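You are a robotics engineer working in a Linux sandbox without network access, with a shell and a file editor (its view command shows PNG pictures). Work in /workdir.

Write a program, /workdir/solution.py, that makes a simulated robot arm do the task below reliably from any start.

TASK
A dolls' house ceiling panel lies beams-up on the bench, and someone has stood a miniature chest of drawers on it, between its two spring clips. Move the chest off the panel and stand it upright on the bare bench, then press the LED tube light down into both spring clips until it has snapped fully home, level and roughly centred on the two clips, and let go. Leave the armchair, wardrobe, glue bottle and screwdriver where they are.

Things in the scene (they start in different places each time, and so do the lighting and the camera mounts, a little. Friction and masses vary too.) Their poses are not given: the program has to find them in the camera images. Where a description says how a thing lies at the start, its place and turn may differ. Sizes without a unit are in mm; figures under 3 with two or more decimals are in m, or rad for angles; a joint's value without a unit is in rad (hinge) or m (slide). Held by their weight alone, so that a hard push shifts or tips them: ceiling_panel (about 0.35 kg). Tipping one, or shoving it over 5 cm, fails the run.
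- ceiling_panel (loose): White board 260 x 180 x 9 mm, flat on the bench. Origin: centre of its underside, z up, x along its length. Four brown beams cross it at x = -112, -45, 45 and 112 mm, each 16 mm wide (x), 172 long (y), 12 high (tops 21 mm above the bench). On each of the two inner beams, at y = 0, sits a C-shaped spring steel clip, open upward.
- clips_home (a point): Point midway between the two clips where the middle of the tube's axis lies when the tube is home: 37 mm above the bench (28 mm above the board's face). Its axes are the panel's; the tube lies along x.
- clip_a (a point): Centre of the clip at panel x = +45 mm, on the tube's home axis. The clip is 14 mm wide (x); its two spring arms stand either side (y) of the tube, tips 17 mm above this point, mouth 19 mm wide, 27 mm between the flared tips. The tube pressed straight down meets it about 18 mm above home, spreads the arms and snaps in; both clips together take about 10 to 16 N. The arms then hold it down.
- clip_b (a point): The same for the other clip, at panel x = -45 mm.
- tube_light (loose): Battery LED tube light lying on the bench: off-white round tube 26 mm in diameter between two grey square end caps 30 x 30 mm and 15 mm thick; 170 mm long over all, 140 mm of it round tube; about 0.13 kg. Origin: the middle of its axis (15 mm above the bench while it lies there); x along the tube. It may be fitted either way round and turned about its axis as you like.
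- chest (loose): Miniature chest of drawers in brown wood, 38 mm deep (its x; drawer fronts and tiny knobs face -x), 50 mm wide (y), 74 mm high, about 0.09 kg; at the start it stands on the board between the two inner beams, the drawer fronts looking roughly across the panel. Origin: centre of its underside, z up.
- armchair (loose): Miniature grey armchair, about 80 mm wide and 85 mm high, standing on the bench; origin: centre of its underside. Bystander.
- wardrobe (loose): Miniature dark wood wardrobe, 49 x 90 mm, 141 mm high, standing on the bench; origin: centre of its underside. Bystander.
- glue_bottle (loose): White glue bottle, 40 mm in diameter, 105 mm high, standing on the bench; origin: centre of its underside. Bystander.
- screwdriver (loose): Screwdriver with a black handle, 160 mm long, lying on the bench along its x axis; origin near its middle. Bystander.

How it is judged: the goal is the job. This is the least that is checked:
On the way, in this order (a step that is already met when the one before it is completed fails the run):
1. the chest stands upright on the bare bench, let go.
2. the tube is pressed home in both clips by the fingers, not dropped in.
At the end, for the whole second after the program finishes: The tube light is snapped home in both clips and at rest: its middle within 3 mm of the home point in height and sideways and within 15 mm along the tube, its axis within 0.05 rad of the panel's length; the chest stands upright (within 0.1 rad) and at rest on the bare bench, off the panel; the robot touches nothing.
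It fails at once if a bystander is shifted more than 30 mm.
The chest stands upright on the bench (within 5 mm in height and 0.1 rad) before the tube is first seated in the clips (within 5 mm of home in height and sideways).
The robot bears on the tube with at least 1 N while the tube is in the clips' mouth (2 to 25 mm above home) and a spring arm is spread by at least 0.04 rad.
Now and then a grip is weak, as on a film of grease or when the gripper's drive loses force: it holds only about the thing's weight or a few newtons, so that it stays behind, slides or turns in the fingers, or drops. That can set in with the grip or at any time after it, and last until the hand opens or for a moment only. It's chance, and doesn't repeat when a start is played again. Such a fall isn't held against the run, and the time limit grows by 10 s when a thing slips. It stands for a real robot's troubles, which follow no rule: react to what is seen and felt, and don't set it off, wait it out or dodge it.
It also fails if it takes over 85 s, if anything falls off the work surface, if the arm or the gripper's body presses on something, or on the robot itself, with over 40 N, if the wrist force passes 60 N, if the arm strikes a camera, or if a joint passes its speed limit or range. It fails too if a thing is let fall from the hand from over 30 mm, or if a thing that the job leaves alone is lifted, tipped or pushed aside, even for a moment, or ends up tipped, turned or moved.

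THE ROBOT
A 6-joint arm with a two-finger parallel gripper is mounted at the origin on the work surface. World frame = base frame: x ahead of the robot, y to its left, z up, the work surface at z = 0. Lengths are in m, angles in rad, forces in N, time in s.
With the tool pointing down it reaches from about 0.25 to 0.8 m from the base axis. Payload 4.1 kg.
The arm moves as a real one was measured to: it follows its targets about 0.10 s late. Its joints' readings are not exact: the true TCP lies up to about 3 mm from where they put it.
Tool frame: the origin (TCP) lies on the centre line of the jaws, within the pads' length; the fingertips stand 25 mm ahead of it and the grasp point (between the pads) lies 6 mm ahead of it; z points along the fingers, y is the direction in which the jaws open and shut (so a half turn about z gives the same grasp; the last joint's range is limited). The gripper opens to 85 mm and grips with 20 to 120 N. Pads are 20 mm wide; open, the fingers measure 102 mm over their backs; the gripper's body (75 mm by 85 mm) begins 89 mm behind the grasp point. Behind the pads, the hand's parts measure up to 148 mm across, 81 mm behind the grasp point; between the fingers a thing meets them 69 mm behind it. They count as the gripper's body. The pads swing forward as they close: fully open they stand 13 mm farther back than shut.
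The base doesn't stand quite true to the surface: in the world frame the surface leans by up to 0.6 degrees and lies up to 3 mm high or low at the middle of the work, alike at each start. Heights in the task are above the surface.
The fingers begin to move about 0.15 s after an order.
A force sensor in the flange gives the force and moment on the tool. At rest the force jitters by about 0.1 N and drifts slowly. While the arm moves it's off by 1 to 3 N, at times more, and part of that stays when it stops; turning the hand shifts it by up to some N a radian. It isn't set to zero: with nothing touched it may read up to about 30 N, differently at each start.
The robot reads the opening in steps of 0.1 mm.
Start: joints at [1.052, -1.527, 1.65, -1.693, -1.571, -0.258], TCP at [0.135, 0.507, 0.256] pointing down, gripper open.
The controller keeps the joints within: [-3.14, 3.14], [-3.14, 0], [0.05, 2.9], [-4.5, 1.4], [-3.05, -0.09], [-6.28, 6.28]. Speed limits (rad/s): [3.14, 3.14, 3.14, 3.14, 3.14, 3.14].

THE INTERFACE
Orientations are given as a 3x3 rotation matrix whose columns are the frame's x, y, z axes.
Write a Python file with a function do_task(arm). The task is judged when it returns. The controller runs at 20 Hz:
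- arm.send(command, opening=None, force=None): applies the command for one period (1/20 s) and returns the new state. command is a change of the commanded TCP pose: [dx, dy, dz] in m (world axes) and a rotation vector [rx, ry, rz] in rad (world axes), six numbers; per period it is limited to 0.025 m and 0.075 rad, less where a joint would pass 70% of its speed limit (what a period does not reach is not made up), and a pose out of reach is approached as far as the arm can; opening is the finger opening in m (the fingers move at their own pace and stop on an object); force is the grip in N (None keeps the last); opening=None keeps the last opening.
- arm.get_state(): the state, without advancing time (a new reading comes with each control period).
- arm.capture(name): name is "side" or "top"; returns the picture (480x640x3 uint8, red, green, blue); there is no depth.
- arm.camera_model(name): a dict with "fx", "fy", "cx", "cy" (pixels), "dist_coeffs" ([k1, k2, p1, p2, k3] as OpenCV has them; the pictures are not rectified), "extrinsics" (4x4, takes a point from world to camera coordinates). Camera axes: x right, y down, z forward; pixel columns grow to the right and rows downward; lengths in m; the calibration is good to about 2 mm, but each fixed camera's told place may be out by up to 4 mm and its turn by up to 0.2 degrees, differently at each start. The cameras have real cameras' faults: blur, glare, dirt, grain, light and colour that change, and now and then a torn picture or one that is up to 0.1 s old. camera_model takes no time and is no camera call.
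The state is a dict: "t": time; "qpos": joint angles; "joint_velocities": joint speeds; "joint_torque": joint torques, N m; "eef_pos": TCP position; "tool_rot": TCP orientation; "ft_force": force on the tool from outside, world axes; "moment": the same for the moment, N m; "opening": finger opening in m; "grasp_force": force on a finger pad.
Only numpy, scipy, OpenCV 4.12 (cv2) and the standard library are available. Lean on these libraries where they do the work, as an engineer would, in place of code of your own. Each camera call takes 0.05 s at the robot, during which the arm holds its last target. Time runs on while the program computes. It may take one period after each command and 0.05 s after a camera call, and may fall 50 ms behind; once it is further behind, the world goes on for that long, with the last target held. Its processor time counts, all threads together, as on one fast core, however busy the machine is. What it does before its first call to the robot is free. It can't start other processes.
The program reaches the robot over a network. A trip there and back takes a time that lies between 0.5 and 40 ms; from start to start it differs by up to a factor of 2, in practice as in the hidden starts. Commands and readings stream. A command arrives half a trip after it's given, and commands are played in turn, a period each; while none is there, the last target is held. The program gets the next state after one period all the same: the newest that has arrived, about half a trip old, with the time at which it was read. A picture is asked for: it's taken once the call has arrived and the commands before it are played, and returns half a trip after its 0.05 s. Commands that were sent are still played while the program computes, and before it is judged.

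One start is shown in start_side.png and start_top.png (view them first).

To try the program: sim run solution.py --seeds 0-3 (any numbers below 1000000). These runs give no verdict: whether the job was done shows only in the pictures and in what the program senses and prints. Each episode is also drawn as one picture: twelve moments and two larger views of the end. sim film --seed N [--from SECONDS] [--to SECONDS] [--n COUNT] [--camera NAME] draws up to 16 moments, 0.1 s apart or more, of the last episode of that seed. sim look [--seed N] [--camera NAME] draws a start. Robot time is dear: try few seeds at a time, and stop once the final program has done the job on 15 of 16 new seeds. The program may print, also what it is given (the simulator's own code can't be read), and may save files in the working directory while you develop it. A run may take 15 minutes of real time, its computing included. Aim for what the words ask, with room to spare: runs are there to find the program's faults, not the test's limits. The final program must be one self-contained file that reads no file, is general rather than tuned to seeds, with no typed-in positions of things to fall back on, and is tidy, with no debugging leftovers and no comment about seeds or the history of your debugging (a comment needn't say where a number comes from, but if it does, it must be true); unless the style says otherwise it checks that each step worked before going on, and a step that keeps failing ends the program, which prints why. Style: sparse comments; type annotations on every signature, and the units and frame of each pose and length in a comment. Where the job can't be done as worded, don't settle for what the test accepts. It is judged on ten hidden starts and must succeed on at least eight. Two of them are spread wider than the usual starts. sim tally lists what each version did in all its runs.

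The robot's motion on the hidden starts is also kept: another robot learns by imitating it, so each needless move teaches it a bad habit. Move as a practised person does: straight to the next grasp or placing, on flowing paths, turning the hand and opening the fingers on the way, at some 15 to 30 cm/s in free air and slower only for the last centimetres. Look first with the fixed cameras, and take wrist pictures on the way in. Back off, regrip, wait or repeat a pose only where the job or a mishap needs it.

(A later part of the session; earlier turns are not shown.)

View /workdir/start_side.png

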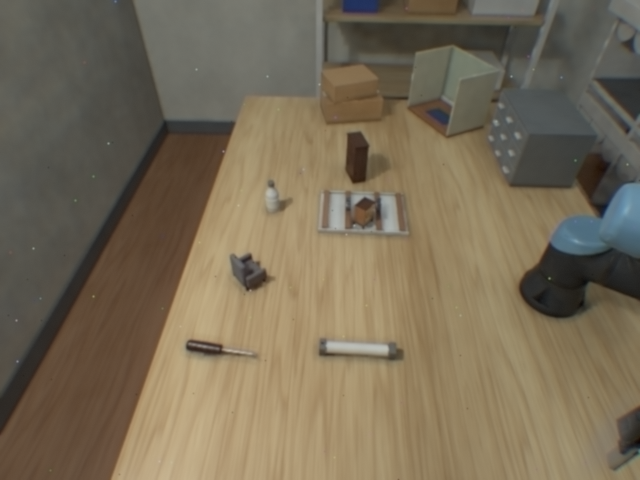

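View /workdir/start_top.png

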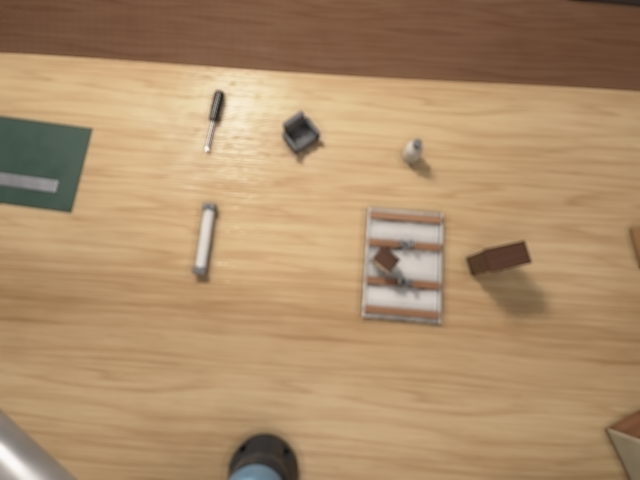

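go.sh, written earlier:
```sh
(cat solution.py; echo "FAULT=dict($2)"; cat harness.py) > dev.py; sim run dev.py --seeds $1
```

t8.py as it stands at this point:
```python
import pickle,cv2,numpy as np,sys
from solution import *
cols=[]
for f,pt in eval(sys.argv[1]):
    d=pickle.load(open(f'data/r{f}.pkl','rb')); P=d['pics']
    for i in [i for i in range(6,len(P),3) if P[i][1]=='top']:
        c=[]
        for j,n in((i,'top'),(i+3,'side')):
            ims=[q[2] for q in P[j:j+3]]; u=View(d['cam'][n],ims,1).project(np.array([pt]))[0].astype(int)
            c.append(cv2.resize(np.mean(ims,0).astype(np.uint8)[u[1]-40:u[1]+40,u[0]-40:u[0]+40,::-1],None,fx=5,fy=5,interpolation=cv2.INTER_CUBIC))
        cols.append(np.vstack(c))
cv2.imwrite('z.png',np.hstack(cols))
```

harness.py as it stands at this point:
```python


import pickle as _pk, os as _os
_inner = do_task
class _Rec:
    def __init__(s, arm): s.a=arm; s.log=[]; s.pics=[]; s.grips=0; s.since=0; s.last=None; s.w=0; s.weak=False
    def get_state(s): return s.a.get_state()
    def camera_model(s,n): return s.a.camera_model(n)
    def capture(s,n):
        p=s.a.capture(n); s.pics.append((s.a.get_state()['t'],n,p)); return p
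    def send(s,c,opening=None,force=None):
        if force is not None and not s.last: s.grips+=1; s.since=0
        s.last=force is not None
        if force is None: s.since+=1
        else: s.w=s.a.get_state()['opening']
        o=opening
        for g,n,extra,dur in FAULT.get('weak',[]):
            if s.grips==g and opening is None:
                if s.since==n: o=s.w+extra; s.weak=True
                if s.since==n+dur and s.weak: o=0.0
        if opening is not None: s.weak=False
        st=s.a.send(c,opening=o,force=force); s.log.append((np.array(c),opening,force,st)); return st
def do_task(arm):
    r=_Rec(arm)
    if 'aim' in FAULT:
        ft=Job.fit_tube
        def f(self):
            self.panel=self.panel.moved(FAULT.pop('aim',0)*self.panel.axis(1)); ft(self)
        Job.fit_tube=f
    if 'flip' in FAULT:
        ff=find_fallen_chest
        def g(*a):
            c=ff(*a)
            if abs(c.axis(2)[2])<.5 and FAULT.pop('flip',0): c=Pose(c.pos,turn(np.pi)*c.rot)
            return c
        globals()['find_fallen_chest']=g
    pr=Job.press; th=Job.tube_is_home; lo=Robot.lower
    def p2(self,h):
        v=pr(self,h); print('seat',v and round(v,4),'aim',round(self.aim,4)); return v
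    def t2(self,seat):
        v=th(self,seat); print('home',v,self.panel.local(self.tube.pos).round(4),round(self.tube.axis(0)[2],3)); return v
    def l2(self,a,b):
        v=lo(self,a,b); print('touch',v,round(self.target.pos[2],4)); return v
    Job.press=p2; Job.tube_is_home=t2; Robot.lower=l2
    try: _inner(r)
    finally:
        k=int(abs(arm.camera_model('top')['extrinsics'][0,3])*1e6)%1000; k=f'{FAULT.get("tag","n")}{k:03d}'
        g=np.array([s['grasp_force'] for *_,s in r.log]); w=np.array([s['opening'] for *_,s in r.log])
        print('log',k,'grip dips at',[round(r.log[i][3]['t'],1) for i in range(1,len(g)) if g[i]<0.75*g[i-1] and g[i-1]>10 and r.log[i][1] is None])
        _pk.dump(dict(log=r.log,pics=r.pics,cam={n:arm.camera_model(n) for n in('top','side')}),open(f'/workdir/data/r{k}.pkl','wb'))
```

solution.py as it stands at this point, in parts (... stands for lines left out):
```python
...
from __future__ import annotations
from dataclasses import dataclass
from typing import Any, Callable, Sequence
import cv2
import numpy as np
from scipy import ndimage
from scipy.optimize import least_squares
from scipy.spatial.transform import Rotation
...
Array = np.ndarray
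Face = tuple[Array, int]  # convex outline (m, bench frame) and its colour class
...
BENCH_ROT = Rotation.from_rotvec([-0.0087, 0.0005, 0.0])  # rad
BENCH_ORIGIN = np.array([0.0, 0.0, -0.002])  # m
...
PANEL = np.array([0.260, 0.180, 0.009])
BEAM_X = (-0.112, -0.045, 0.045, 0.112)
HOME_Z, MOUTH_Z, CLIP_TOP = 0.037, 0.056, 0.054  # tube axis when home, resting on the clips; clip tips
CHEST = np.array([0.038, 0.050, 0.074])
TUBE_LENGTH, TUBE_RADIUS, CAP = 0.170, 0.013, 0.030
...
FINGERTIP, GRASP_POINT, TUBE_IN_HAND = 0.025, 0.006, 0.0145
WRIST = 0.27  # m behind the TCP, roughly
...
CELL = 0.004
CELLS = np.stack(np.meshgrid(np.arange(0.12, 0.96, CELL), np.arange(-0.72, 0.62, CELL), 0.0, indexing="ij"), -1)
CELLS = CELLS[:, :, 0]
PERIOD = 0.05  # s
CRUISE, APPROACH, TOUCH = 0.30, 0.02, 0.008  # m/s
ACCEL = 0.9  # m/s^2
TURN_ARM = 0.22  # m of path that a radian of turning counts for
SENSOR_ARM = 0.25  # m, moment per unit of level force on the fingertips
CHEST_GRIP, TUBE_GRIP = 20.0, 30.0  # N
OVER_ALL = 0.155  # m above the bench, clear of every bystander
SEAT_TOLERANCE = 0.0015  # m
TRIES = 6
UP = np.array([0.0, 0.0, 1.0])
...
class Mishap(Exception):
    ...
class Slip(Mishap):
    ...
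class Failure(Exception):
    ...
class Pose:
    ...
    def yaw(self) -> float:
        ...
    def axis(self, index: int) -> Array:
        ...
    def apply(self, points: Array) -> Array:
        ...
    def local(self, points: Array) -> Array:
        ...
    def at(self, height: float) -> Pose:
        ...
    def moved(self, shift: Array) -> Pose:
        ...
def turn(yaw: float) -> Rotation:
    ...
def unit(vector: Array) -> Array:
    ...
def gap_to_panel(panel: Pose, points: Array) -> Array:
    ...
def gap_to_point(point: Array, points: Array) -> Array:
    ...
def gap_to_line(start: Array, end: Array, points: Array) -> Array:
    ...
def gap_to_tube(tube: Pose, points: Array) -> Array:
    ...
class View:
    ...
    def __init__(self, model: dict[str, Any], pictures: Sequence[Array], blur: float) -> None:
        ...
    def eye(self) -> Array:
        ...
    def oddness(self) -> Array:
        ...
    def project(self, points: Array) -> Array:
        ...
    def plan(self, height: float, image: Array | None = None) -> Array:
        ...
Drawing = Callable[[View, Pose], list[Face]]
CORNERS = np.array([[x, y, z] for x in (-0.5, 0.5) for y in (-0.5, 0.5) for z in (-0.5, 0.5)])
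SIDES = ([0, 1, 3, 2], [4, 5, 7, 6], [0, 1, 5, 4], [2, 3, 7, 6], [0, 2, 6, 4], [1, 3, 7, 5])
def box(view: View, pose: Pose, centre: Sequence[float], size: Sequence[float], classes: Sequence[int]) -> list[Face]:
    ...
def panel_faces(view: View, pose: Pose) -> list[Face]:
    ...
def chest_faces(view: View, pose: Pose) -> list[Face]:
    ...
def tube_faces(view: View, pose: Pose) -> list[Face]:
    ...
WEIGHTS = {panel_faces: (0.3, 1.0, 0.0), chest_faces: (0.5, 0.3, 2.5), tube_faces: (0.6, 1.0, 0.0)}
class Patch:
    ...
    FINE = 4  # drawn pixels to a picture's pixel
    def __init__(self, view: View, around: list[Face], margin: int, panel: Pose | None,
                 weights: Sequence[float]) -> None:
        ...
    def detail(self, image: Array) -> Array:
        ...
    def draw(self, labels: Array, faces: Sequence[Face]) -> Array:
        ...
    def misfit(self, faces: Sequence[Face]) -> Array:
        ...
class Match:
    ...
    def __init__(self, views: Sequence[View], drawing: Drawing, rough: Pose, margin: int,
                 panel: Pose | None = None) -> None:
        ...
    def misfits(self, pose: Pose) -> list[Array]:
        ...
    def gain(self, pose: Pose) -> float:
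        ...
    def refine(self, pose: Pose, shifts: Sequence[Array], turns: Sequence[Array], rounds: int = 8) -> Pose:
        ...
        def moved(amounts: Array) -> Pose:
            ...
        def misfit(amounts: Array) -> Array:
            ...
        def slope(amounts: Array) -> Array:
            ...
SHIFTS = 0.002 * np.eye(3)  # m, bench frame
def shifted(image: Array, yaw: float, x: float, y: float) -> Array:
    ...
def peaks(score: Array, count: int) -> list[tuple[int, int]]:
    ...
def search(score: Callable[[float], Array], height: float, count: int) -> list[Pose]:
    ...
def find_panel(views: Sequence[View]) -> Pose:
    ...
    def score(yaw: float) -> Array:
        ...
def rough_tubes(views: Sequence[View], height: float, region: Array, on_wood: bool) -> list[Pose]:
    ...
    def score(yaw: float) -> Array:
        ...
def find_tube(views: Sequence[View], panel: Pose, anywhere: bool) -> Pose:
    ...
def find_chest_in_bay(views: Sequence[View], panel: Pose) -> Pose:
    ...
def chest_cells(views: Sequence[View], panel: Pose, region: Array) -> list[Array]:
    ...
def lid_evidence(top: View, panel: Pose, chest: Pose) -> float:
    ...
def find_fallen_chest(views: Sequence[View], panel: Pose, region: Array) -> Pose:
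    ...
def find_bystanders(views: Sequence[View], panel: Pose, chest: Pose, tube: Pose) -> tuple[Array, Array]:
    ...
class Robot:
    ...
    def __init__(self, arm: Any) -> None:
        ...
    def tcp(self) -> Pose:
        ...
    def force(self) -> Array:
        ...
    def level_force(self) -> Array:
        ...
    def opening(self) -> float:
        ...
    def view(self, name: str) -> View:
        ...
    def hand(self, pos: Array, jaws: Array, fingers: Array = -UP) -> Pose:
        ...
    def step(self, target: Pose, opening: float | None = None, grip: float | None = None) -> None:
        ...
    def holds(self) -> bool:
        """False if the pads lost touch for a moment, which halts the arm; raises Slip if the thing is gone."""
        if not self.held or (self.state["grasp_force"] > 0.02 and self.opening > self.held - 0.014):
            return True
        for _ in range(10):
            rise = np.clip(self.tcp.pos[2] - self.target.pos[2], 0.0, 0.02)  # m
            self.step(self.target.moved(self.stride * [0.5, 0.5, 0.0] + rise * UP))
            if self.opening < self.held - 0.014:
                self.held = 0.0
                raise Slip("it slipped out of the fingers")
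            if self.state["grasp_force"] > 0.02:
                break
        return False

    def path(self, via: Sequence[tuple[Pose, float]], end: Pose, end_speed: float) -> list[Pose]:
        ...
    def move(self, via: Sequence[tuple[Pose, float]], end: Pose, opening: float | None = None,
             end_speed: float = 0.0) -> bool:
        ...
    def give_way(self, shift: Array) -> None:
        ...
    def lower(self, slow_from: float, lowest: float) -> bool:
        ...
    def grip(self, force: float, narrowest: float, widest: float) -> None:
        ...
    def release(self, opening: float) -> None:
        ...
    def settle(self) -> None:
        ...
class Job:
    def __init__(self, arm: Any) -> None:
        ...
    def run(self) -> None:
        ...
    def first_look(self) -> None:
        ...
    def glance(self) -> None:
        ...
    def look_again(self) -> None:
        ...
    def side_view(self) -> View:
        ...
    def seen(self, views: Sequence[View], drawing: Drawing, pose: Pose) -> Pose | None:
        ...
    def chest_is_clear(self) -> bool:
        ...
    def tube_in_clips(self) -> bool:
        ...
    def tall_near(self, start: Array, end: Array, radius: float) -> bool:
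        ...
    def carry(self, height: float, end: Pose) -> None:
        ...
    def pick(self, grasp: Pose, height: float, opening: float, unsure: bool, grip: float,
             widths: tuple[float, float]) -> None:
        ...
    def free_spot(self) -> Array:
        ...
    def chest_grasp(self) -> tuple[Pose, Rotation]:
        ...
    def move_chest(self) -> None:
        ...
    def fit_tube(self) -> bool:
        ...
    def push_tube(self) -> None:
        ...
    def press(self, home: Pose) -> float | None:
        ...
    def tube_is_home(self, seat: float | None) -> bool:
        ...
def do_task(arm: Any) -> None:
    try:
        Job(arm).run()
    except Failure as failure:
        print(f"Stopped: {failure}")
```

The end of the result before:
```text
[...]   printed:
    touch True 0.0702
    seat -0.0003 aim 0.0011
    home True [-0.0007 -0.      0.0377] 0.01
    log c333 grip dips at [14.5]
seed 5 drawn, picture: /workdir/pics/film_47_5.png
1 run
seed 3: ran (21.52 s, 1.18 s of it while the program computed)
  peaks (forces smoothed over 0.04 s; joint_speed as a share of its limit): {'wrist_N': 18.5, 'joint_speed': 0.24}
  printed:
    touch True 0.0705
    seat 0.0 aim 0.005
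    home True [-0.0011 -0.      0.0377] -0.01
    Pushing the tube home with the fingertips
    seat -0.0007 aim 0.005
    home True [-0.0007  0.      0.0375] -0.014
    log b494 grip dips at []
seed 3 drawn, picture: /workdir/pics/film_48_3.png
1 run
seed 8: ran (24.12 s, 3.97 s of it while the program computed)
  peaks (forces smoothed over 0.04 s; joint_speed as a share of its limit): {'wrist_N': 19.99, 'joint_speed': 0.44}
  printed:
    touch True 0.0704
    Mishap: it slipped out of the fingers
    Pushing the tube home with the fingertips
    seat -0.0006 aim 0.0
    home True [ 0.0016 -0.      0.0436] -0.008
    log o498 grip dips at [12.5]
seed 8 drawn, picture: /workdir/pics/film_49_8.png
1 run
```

```bash
cd /workdir; sed -i 's/axis(1)); ft(self)/axis(1)); return ft(self)/' harness.py; cat > plot.py <<'E'
import pickle,cv2,numpy as np,sys
ims=[]
for f in sys.argv[1:]:
    L=pickle.load(open(f'data/r{f}.pkl','rb'))['log']; S=[l[3] for l in L]
    t=np.array([s['t'] for s in S]); p=np.array([s['eef_pos'] for s in S]); v=np.r_[0,np.linalg.norm(np.diff(p,axis=0),axis=1)/np.maximum(np.diff(t),.05)]
    im=np.full((300,1500,3),255,np.uint8)
    for k in range(25): cv2.line(im,(k*60,0),(k*60,300),(230,230,230))
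    for y,c in((v*800,(0,0,255)),(p[:,2]*1000,(255,0,0)),(np.array([s['opening'] for s in S])*1500,(0,160,0)),(np.array([s['ft_force'][2]-S[0]['ft_force'][2] for s in S])*6+30,(0,0,0))):
        cv2.polylines(im,[np.c_[t*60,295-y].astype(np.int32)],False,c,1,cv2.LINE_AA)
    ims.append(im)
cv2.imwrite('z.png',np.vstack(ims))
E
python3 plot.py c333 v549 v019
```

View /workdir/z.png

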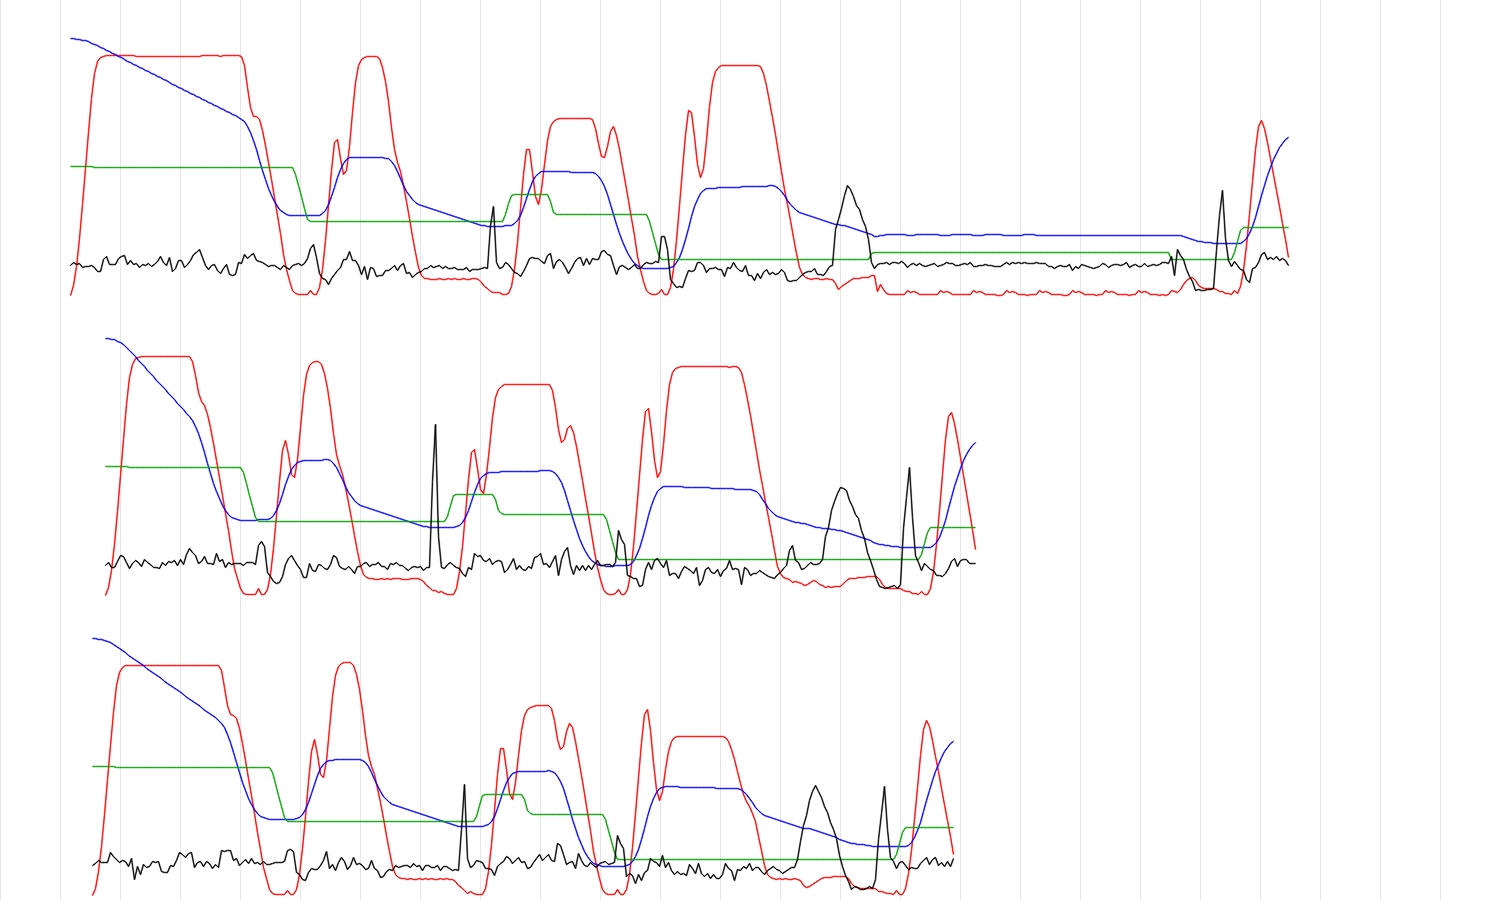

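```bash
cd /workdir; python3 - <<'E'
s=open('solution.py').read()
a=s.index("            if self.opening < self.held - 0.014:\n"); b=s.index("    def path(")
s=s[:a]+'''            if self.opening < self.held - 0.014:
                break
            if self.state["grasp_force"] > 0.02:
                return False
        self.held = 0.0
        raise Slip("it slipped out of the fingers")

'''+s[b:]
s=s.replace("""        Job(arm).run()
""","""        Job(arm).run()
        print("The chest stands on the bench and the tube is home")
""")
open('solution.py','w').write(s)
E
sim run solution.py --seeds 200-207 | grep -v "printed:"
cat > ends.py <<'E'
import cv2,numpy as np,glob,sys
o=[]
for s in range(int(sys.argv[1]),int(sys.argv[2])+1):
    f=sorted(glob.glob(f'pics/film_*_{s}.png'),key=lambda f:int(f.split('_')[1]))[-1]; im=cv2.imread(f)
    a=cv2.resize(im[40:215,60:240],(360,350),interpolation=cv2.INTER_CUBIC); b=im[675+80:675+430,720:1080]
    t=np.hstack([a,b]); cv2.putText(t,str(s),(5,20),0,.7,(0,255,255),2); o.append(t)
cv2.imwrite('z.png',cv2.resize(np.vstack([np.hstack(o[i:i+2]) for i in range(0,len(o),2)]),None,fx=1.35,fy=1.35,interpolation=cv2.INTER_CUBIC))
E
python3 ends.py 200 207
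```

View /workdir/z.png

```text
seed 200: ran (18.09 s, 1.49 s of it while the program computed)
  peaks (forces smoothed over 0.04 s; joint_speed as a share of its limit): {'wrist_N': 17.79, 'joint_speed': 0.35}
    The chest stands on the bench and the tube is home
seed 201: ran (17.95 s, 0.99 s of it while the program computed)
  peaks (forces smoothed over 0.04 s; joint_speed as a share of its limit): {'wrist_N': 14.7, 'joint_speed': 0.38}
    The chest stands on the bench and the tube is home
seed 202: ran (17.7 s, 1.23 s of it while the program computed)
  peaks (forces smoothed over 0.04 s; joint_speed as a share of its limit): {'wrist_N': 14.31, 'joint_speed': 0.34}
    The chest stands on the bench and the tube is home
seed 203: ran (17.82 s, 1.17 s of it while the program computed)
  peaks (forces smoothed over 0.04 s; joint_speed as a share of its limit): {'wrist_N': 12.95, 'joint_speed': 0.37}
    The chest stands on the bench and the tube is home
seed 204: ran (18.12 s, 1.47 s of it while the program computed)
  peaks (forces smoothed over 0.04 s; joint_speed as a share of its limit): {'wrist_N': 14.92, 'joint_speed': 0.34}
    The chest stands on the bench and the tube is home
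seed 205: ran (19.8 s, 1.15 s of it while the program computed)
  peaks (forces smoothed over 0.04 s; joint_speed as a share of its limit): {'wrist_N': 12.1, 'joint_speed': 0.24}
    The chest stands on the bench and the tube is home
seed 206: ran (16.77 s, 1.18 s of it while the program computed)
  peaks (forces smoothed over 0.04 s; joint_speed as a share of its limit): {'wrist_N': 12.76, 'joint_speed': 0.28}
    The chest stands on the bench and the tube is home
seed 207: ran (17.54 s, 1.24 s of it while the program computed)
  peaks (forces smoothed over 0.04 s; joint_speed as a share of its limit): {'wrist_N': 17.06, 'joint_speed': 0.24}
    The chest stands on the bench and the tube is home
seed 200 drawn, picture: /workdir/pics/film_57_200.png
seed 201 drawn, picture: /workdir/pics/film_57_201.png
seed 202 drawn, picture: /workdir/pics/film_57_202.png
seed 203 drawn, picture: /workdir/pics/film_57_203.png
seed 204 drawn, picture: /workdir/pics/film_57_204.png
seed 205 drawn, picture: /workdir/pics/film_57_205.png
seed 206 drawn, picture: /workdir/pics/film_57_206.png
seed 207 drawn, picture: /workdir/pics/film_57_207.png
8 run
```

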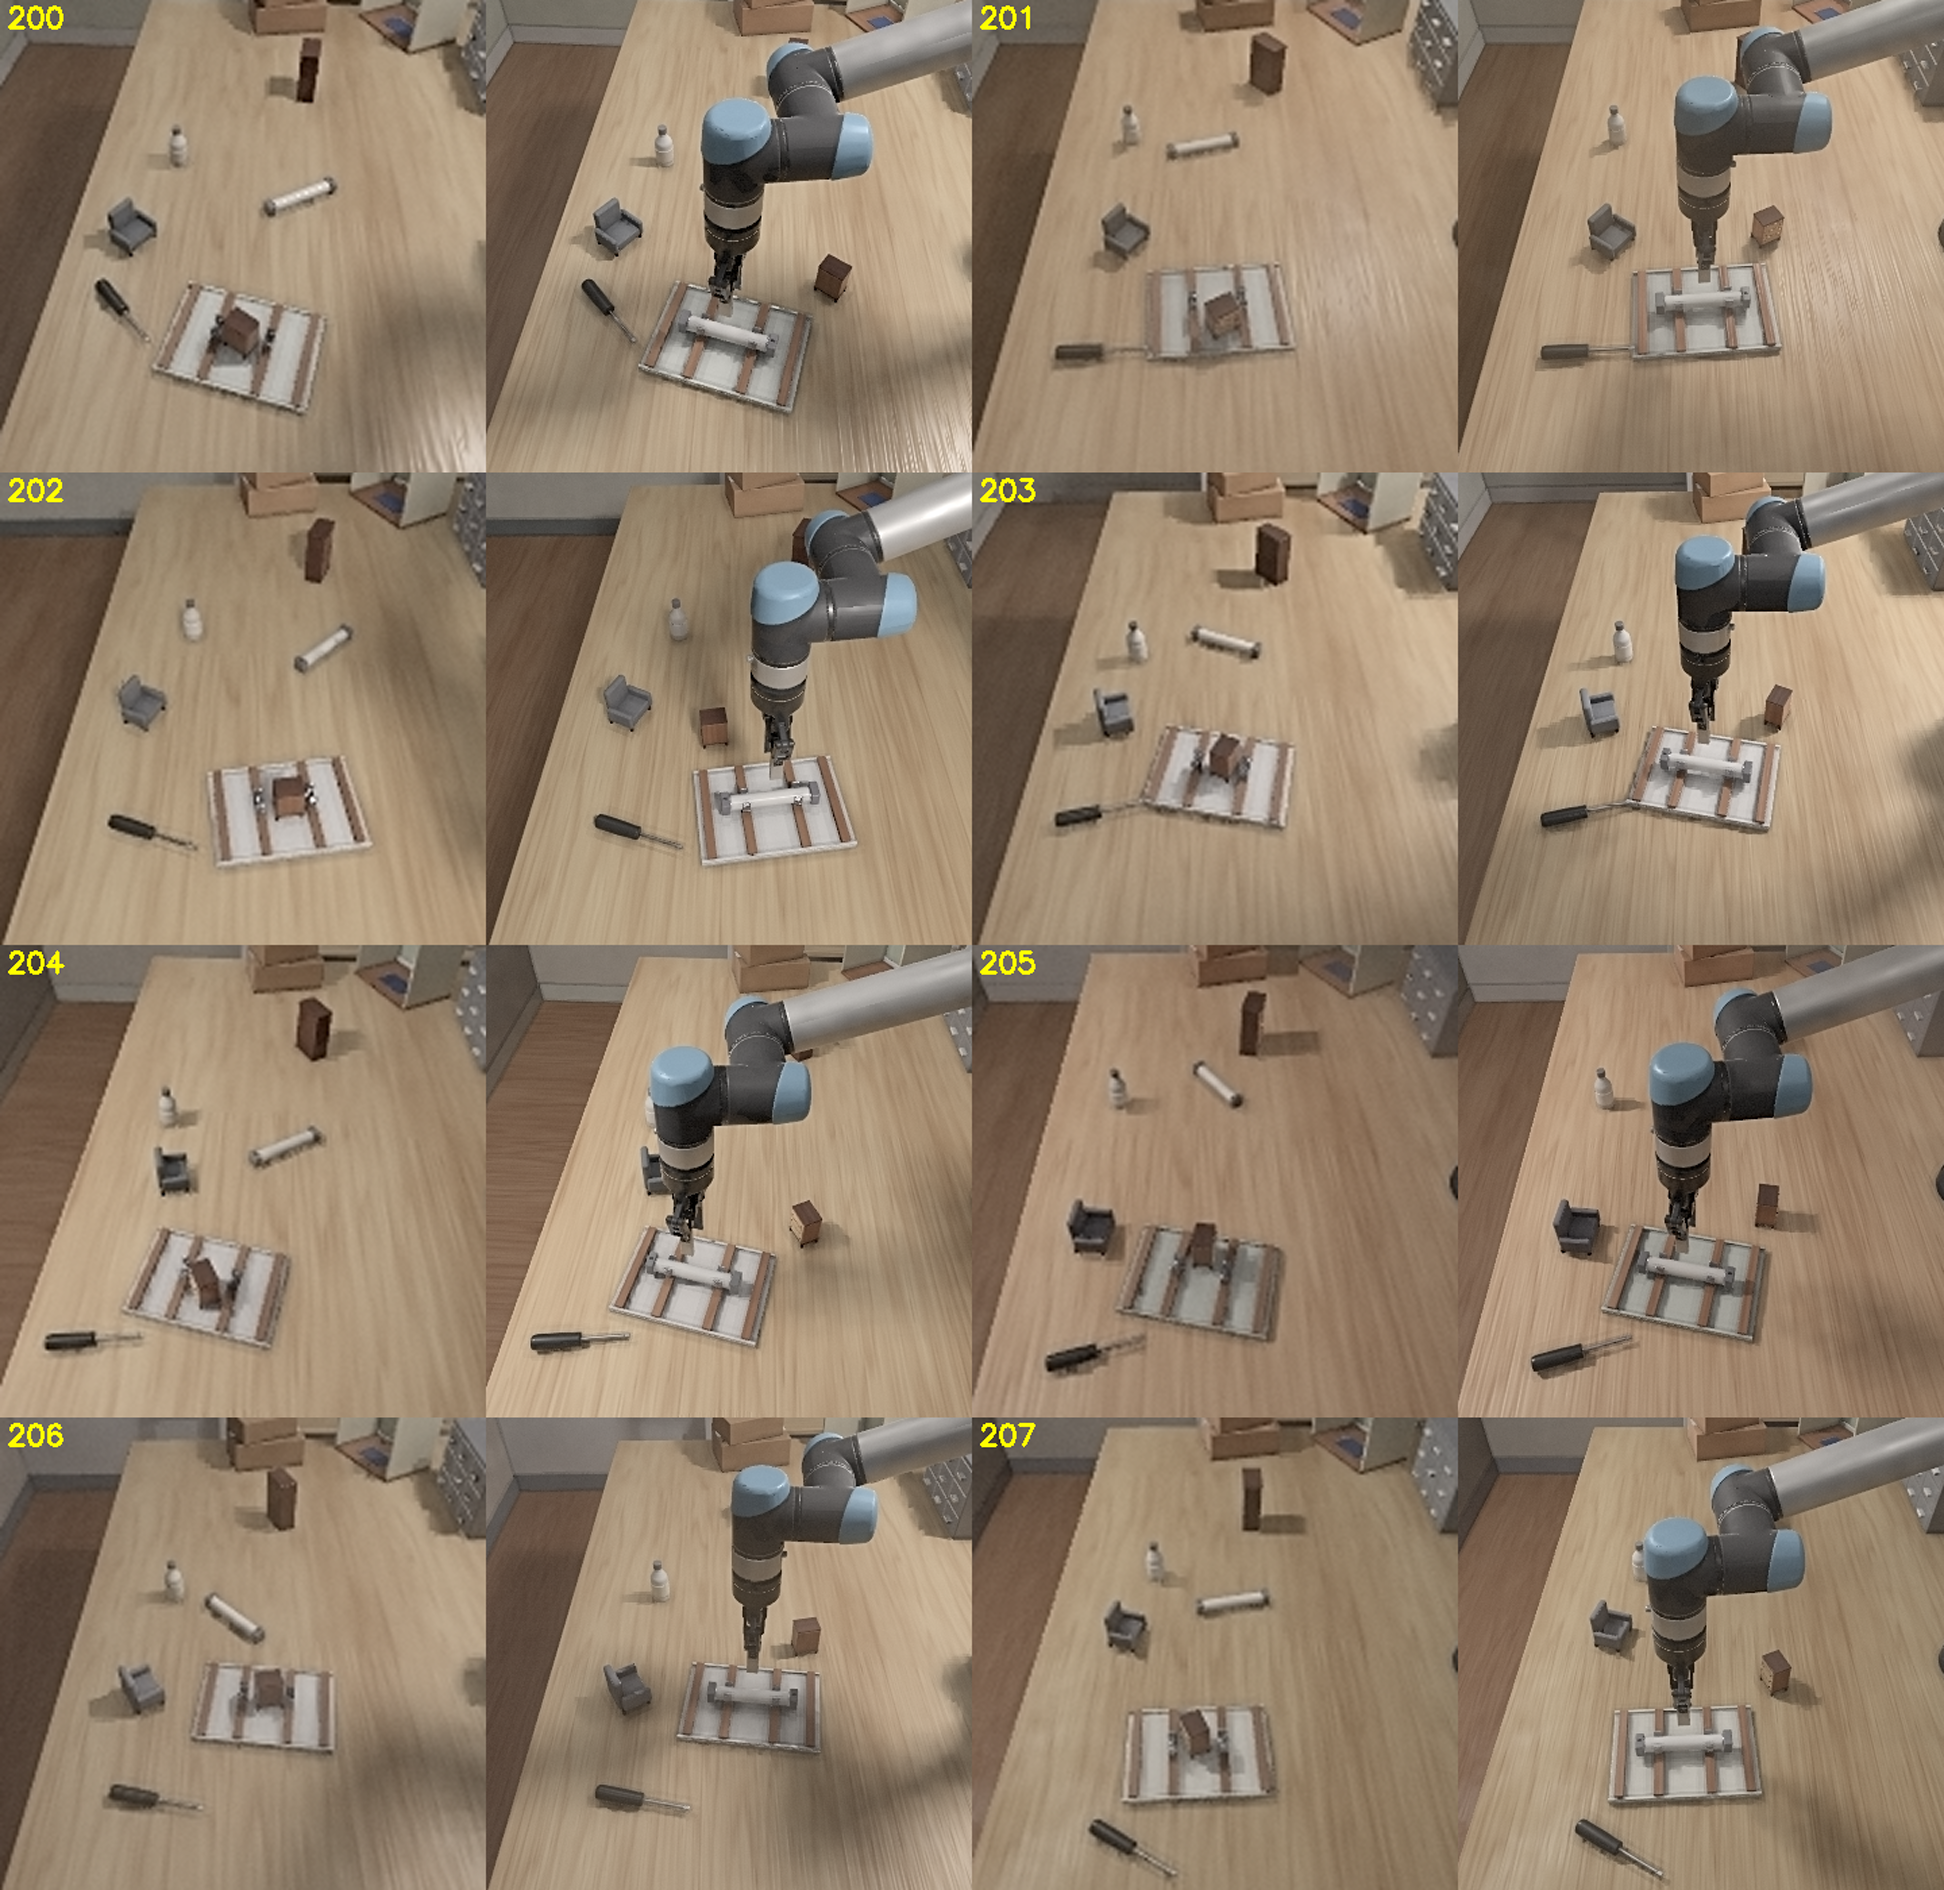

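```bash
cd /workdir; sim run solution.py --seeds 208-215 | grep -v "printed:\|drawn"; python3 ends.py 208 215
```

View /workdir/z.png

```text
seed 208: ran (20.92 s, 1.12 s of it while the program computed)
  peaks (forces smoothed over 0.04 s; joint_speed as a share of its limit): {'wrist_N': 30.76, 'joint_speed': 0.34}
    Mishap: it slipped out of the fingers
    The chest stands on the bench and the tube is home
seed 209: ran (19.06 s, 1.02 s of it while the program computed)
  peaks (forces smoothed over 0.04 s; joint_speed as a share of its limit): {'wrist_N': 12.88, 'joint_speed': 0.4}
    The chest stands on the bench and the tube is home
seed 210: ran (18.61 s, 1.07 s of it while the program computed)
  peaks (forces smoothed over 0.04 s; joint_speed as a share of its limit): {'wrist_N': 12.87, 'joint_speed': 0.31}
    The chest stands on the bench and the tube is home
seed 211: ran (19.85 s, 1.16 s of it while the program computed)
  peaks (forces smoothed over 0.04 s; joint_speed as a share of its limit): {'wrist_N': 15.88, 'joint_speed': 0.43}
    Mishap: it slipped out of the fingers
    The chest stands on the bench and the tube is home
seed 212: ran (18.57 s, 1.12 s of it while the program computed)
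  peaks (forces smoothed over 0.04 s; joint_speed as a share of its limit): {'wrist_N': 11.71, 'joint_speed': 0.42}
    The chest stands on the bench and the tube is home
seed 213: ran (18.28 s, 1.03 s of it while the program computed)
  peaks (forces smoothed over 0.04 s; joint_speed as a share of its limit): {'wrist_N': 16.57, 'joint_speed': 0.24}
    The chest stands on the bench and the tube is home
seed 214: ran (17.39 s, 1.42 s of it while the program computed)
  peaks (forces smoothed over 0.04 s; joint_speed as a share of its limit): {'wrist_N': 14.43, 'joint_speed': 0.43}
    The chest stands on the bench and the tube is home
seed 215: ran (17.91 s, 1.29 s of it while the program computed)
  peaks (forces smoothed over 0.04 s; joint_speed as a share of its limit): {'wrist_N': 13.85, 'joint_speed': 0.22}
    The chest stands on the bench and the tube is home
8 run
```

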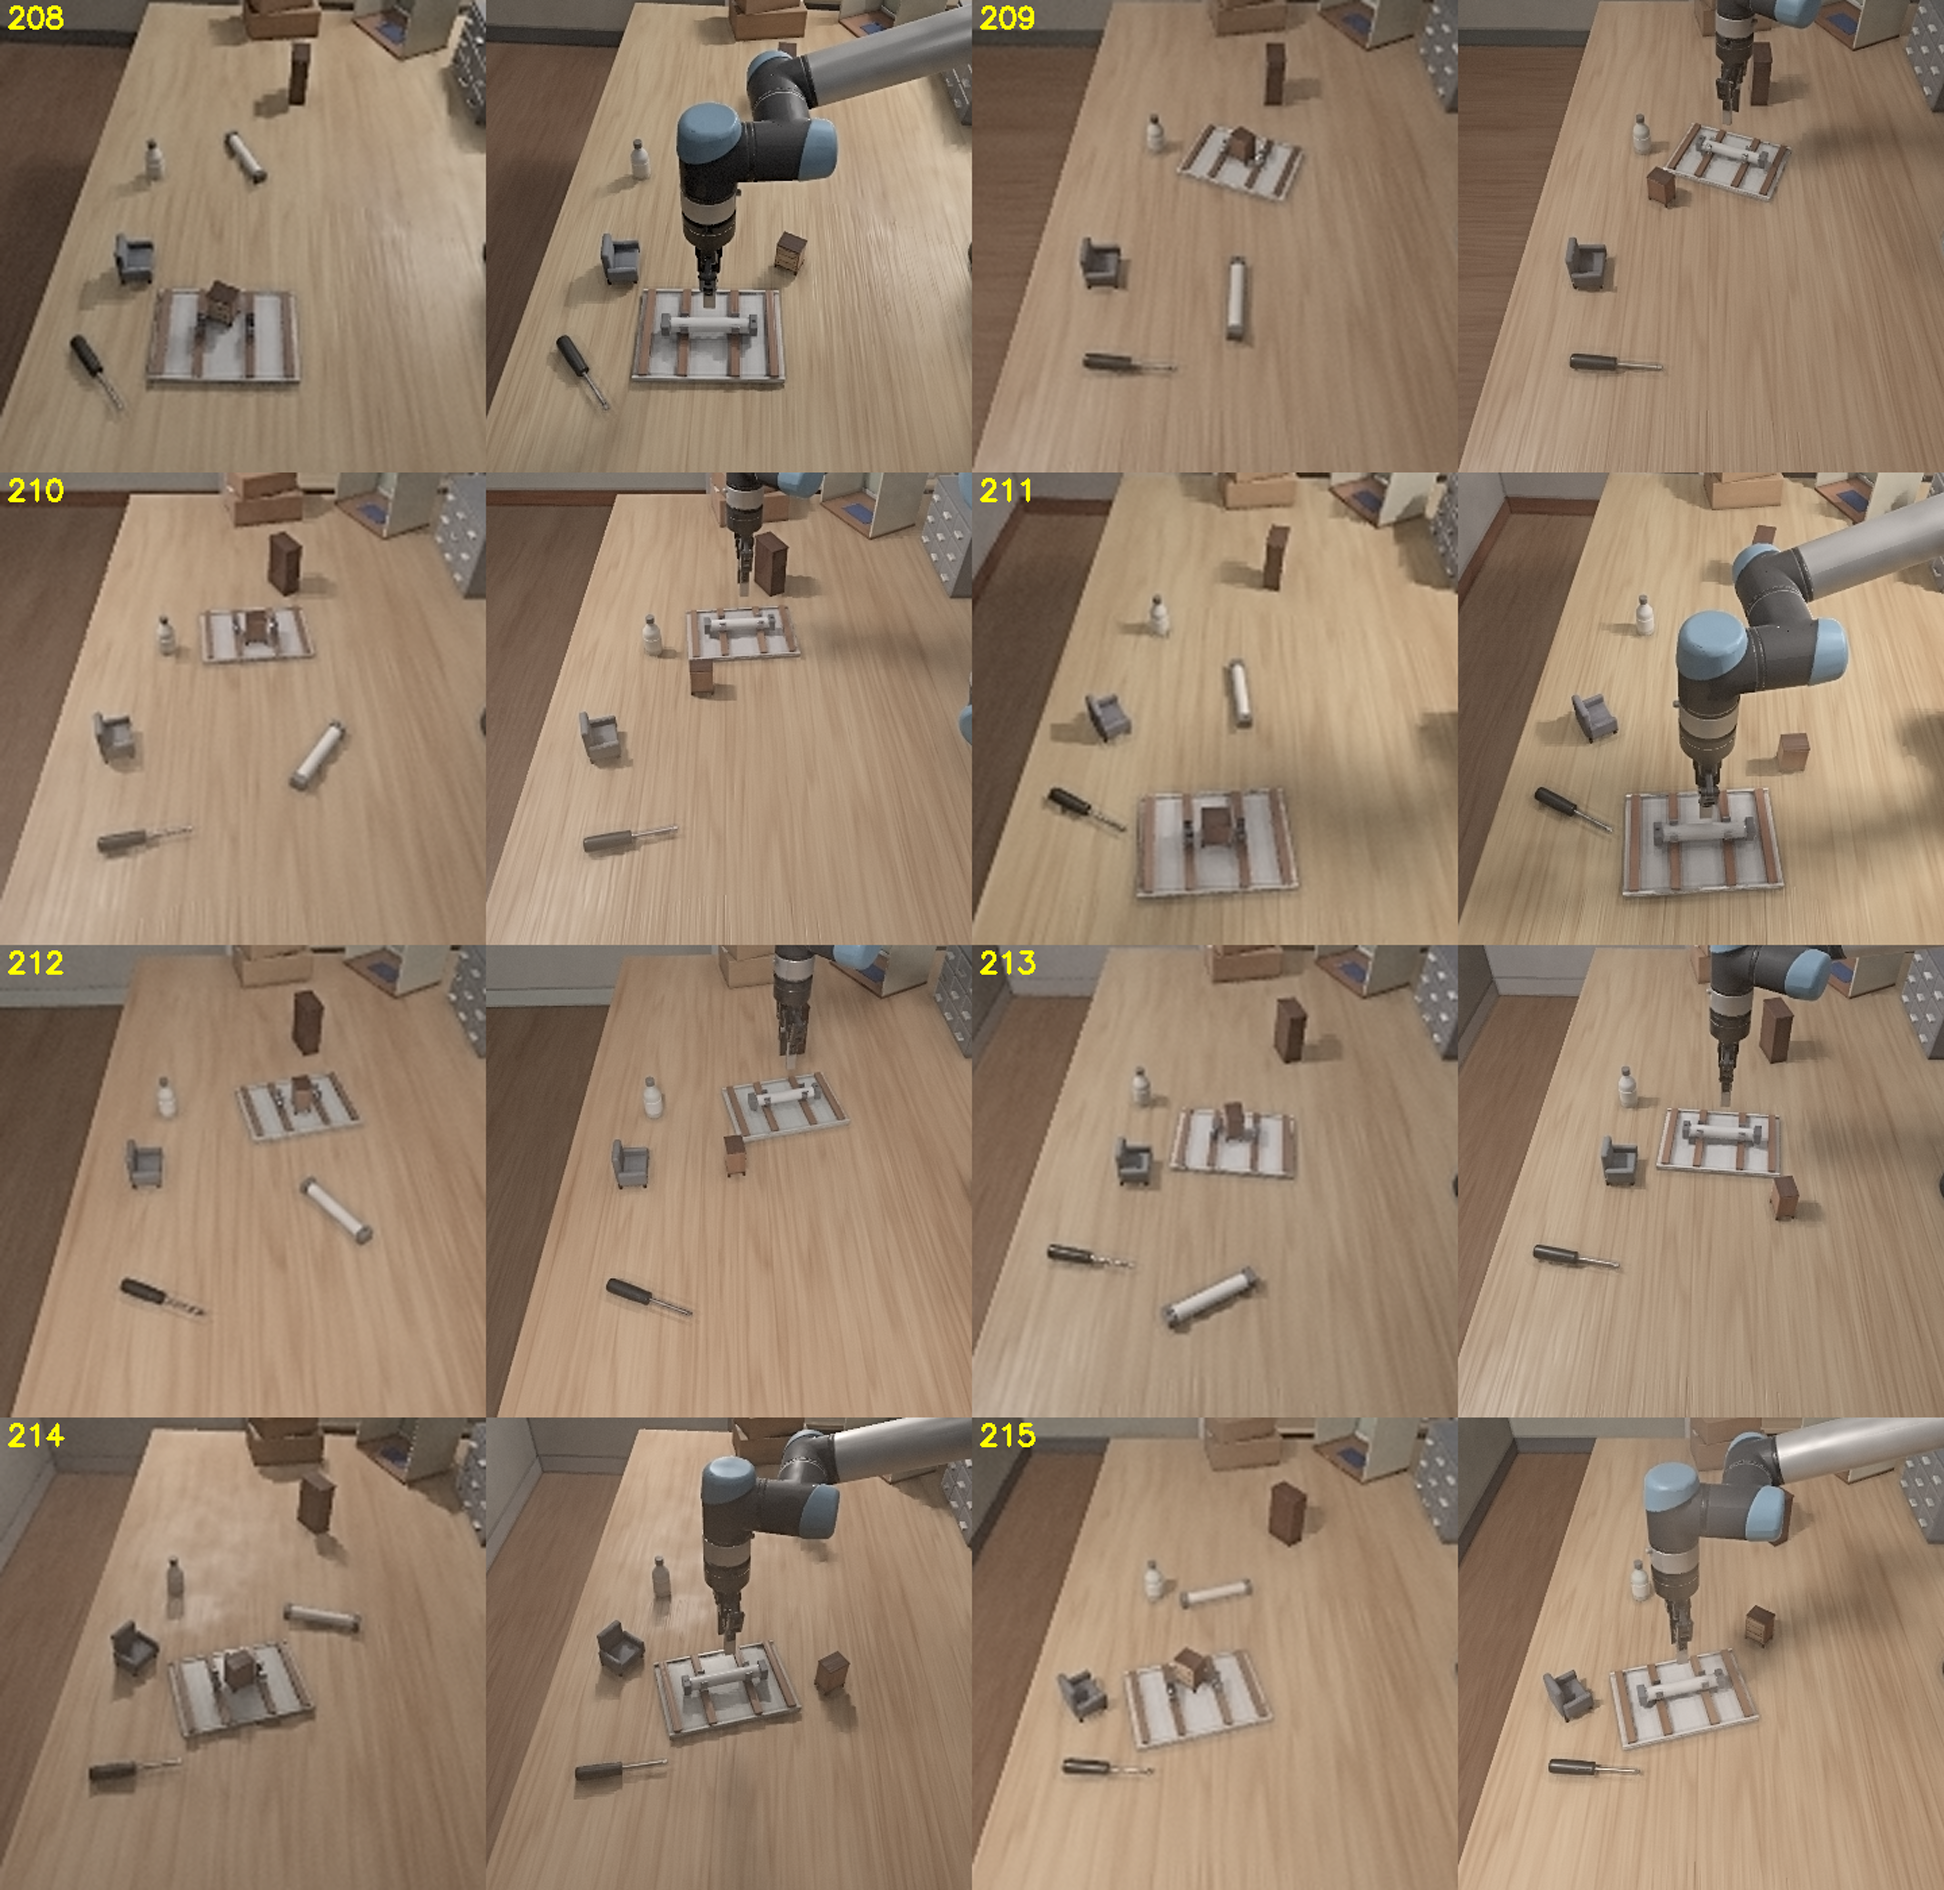

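```bash
cd /workdir; python3 - <<'E'
import cv2,glob,numpy as np,ast
cv2.imwrite('z.png',np.hstack([cv2.imread(glob.glob(f'pics/film_*_{s}.png')[0]) for s in (208,211)]))
t=ast.parse(open('solution.py').read())
for n in ast.walk(t):
    if isinstance(n,ast.FunctionDef) and (n.returns is None or any(a.annotation is None and a.arg!='self' for a in n.args.args)): print('unannotated',n.name)
E
grep -n "print(\|seed\|open(" solution.py; wc -l solution.py; sim tally | tail -5; mkdir -p dev && mv a*.py d*.py e*.py g*.py h*.py m*.py p*.py t*.py v*.py zoom.py go.sh m_*.png dev/; ls
```

View /workdir/z.png

```text
649:                print(f"Mishap: {mishap}")
822:        print("Pushing the tube home with the fingertips")
866:            print("The tube met a clip's tip")
898:        print("The chest stands on the bench and the tube is home")
900:        print(f"Stopped: {failure}")
900 solution.py
version 24, dev.py: 1 runs, on seeds 0; peak wrist force 24 N, highest fall 1 mm, largest shift of a thing to be left alone 0 mm
version 25, dev.py: 1 runs, on seeds 5; peak wrist force 12 N, highest fall 0 mm, largest shift of a thing to be left alone 0 mm
version 26, dev.py: 1 runs, on seeds 3; peak wrist force 18 N, highest fall 0 mm, largest shift of a thing to be left alone 0 mm
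version 27, dev.py: 1 runs, on seeds 8; peak wrist force 20 N, highest fall 14 mm, largest shift of a thing to be left alone 0 mm
version 28, solution.py as it stands: 16 runs, on seeds 200-215; peak wrist force 31 N, highest fall 0 mm, largest shift of a thing to be left alone 0 mm
data
dev
pics
solution.py
start_side.png
start_top.png
z.png
```

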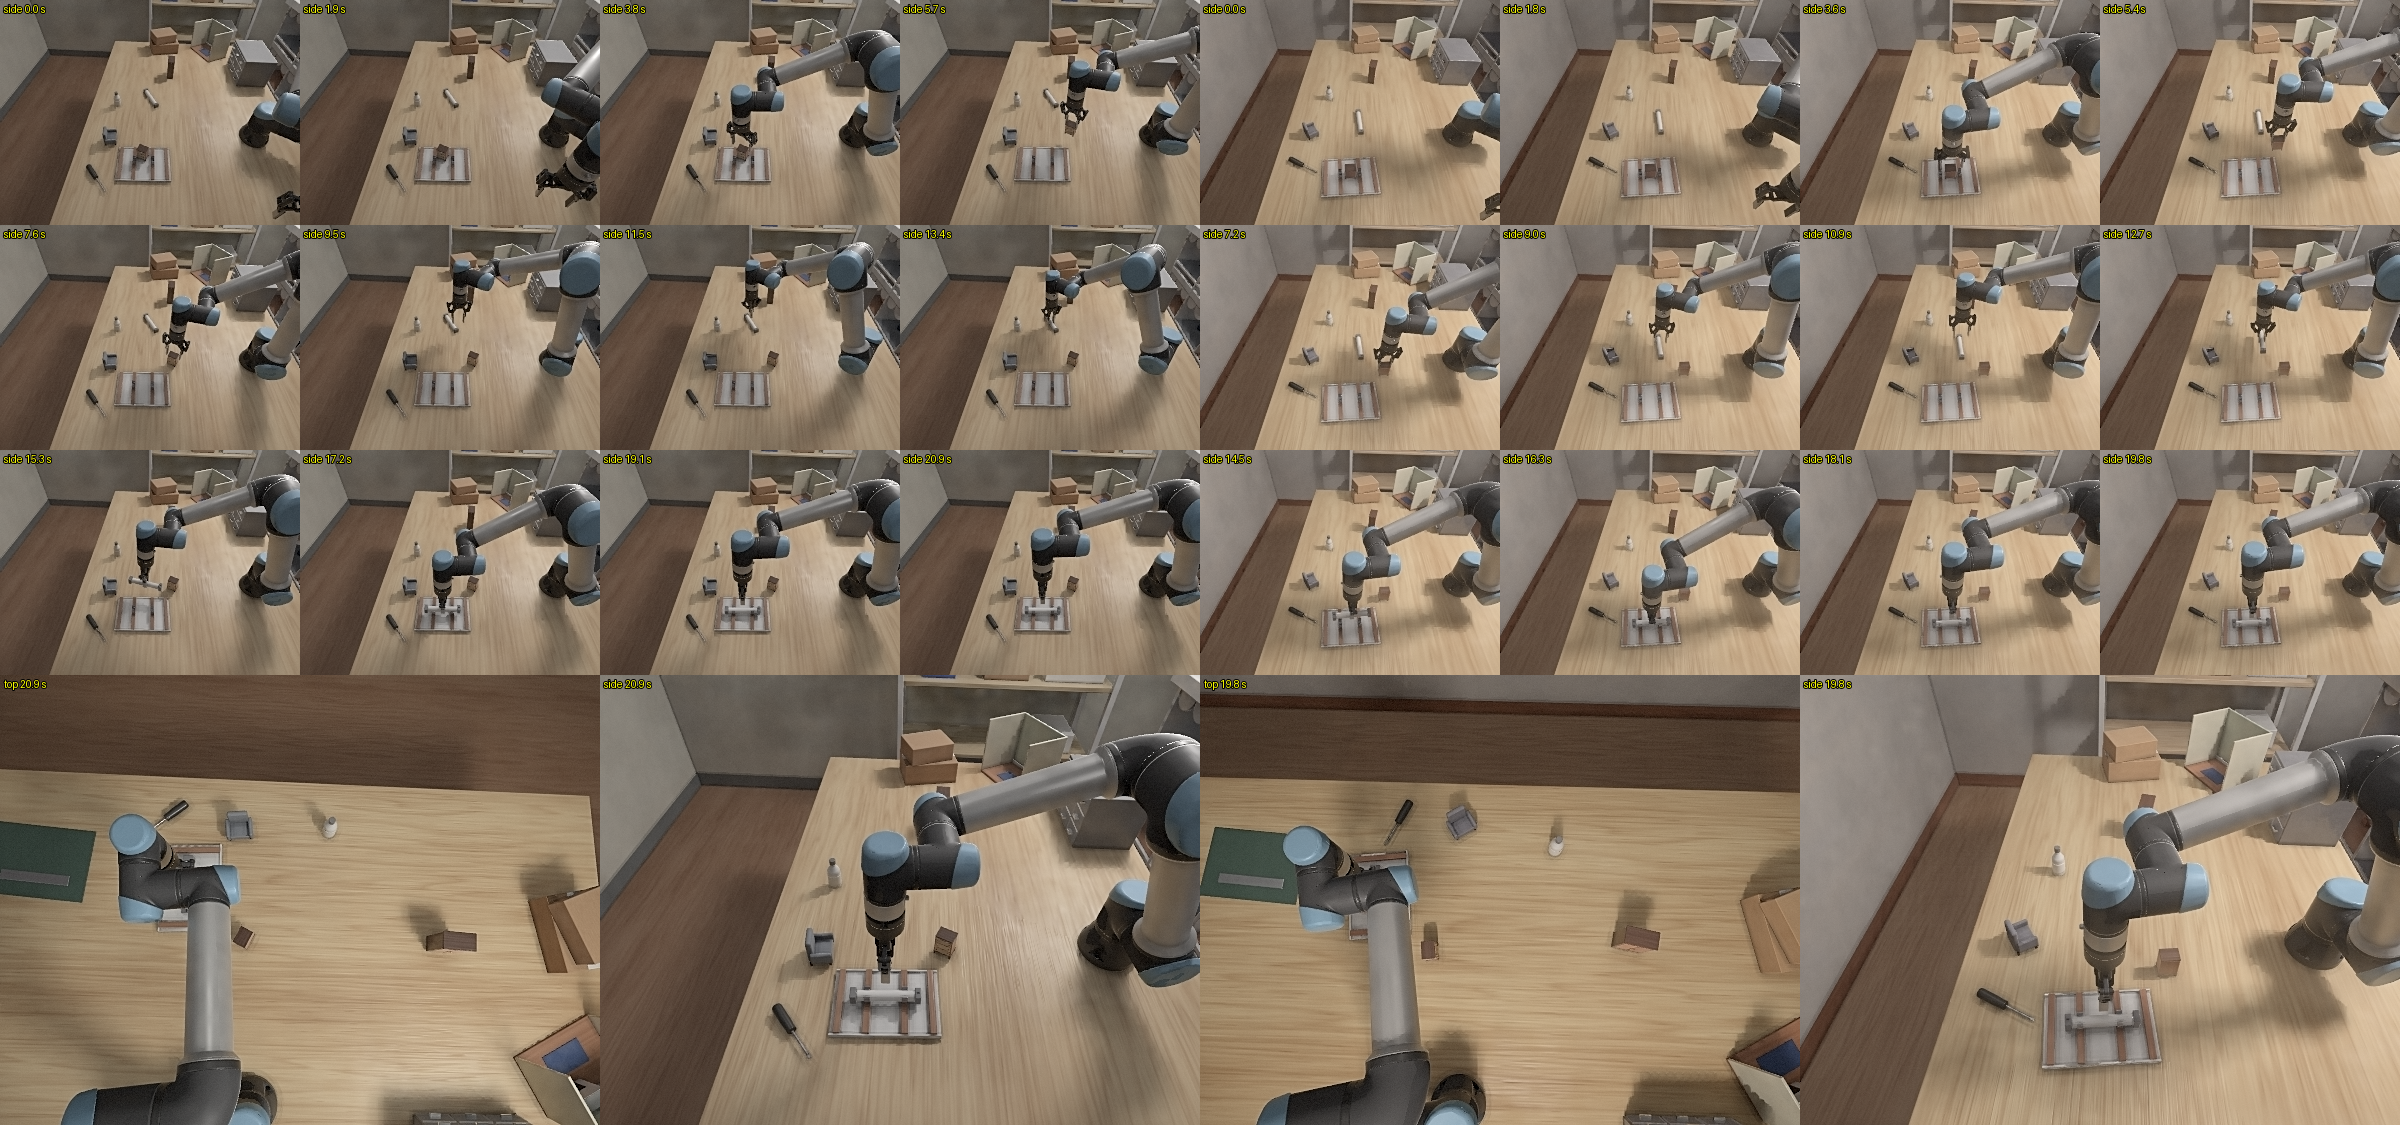

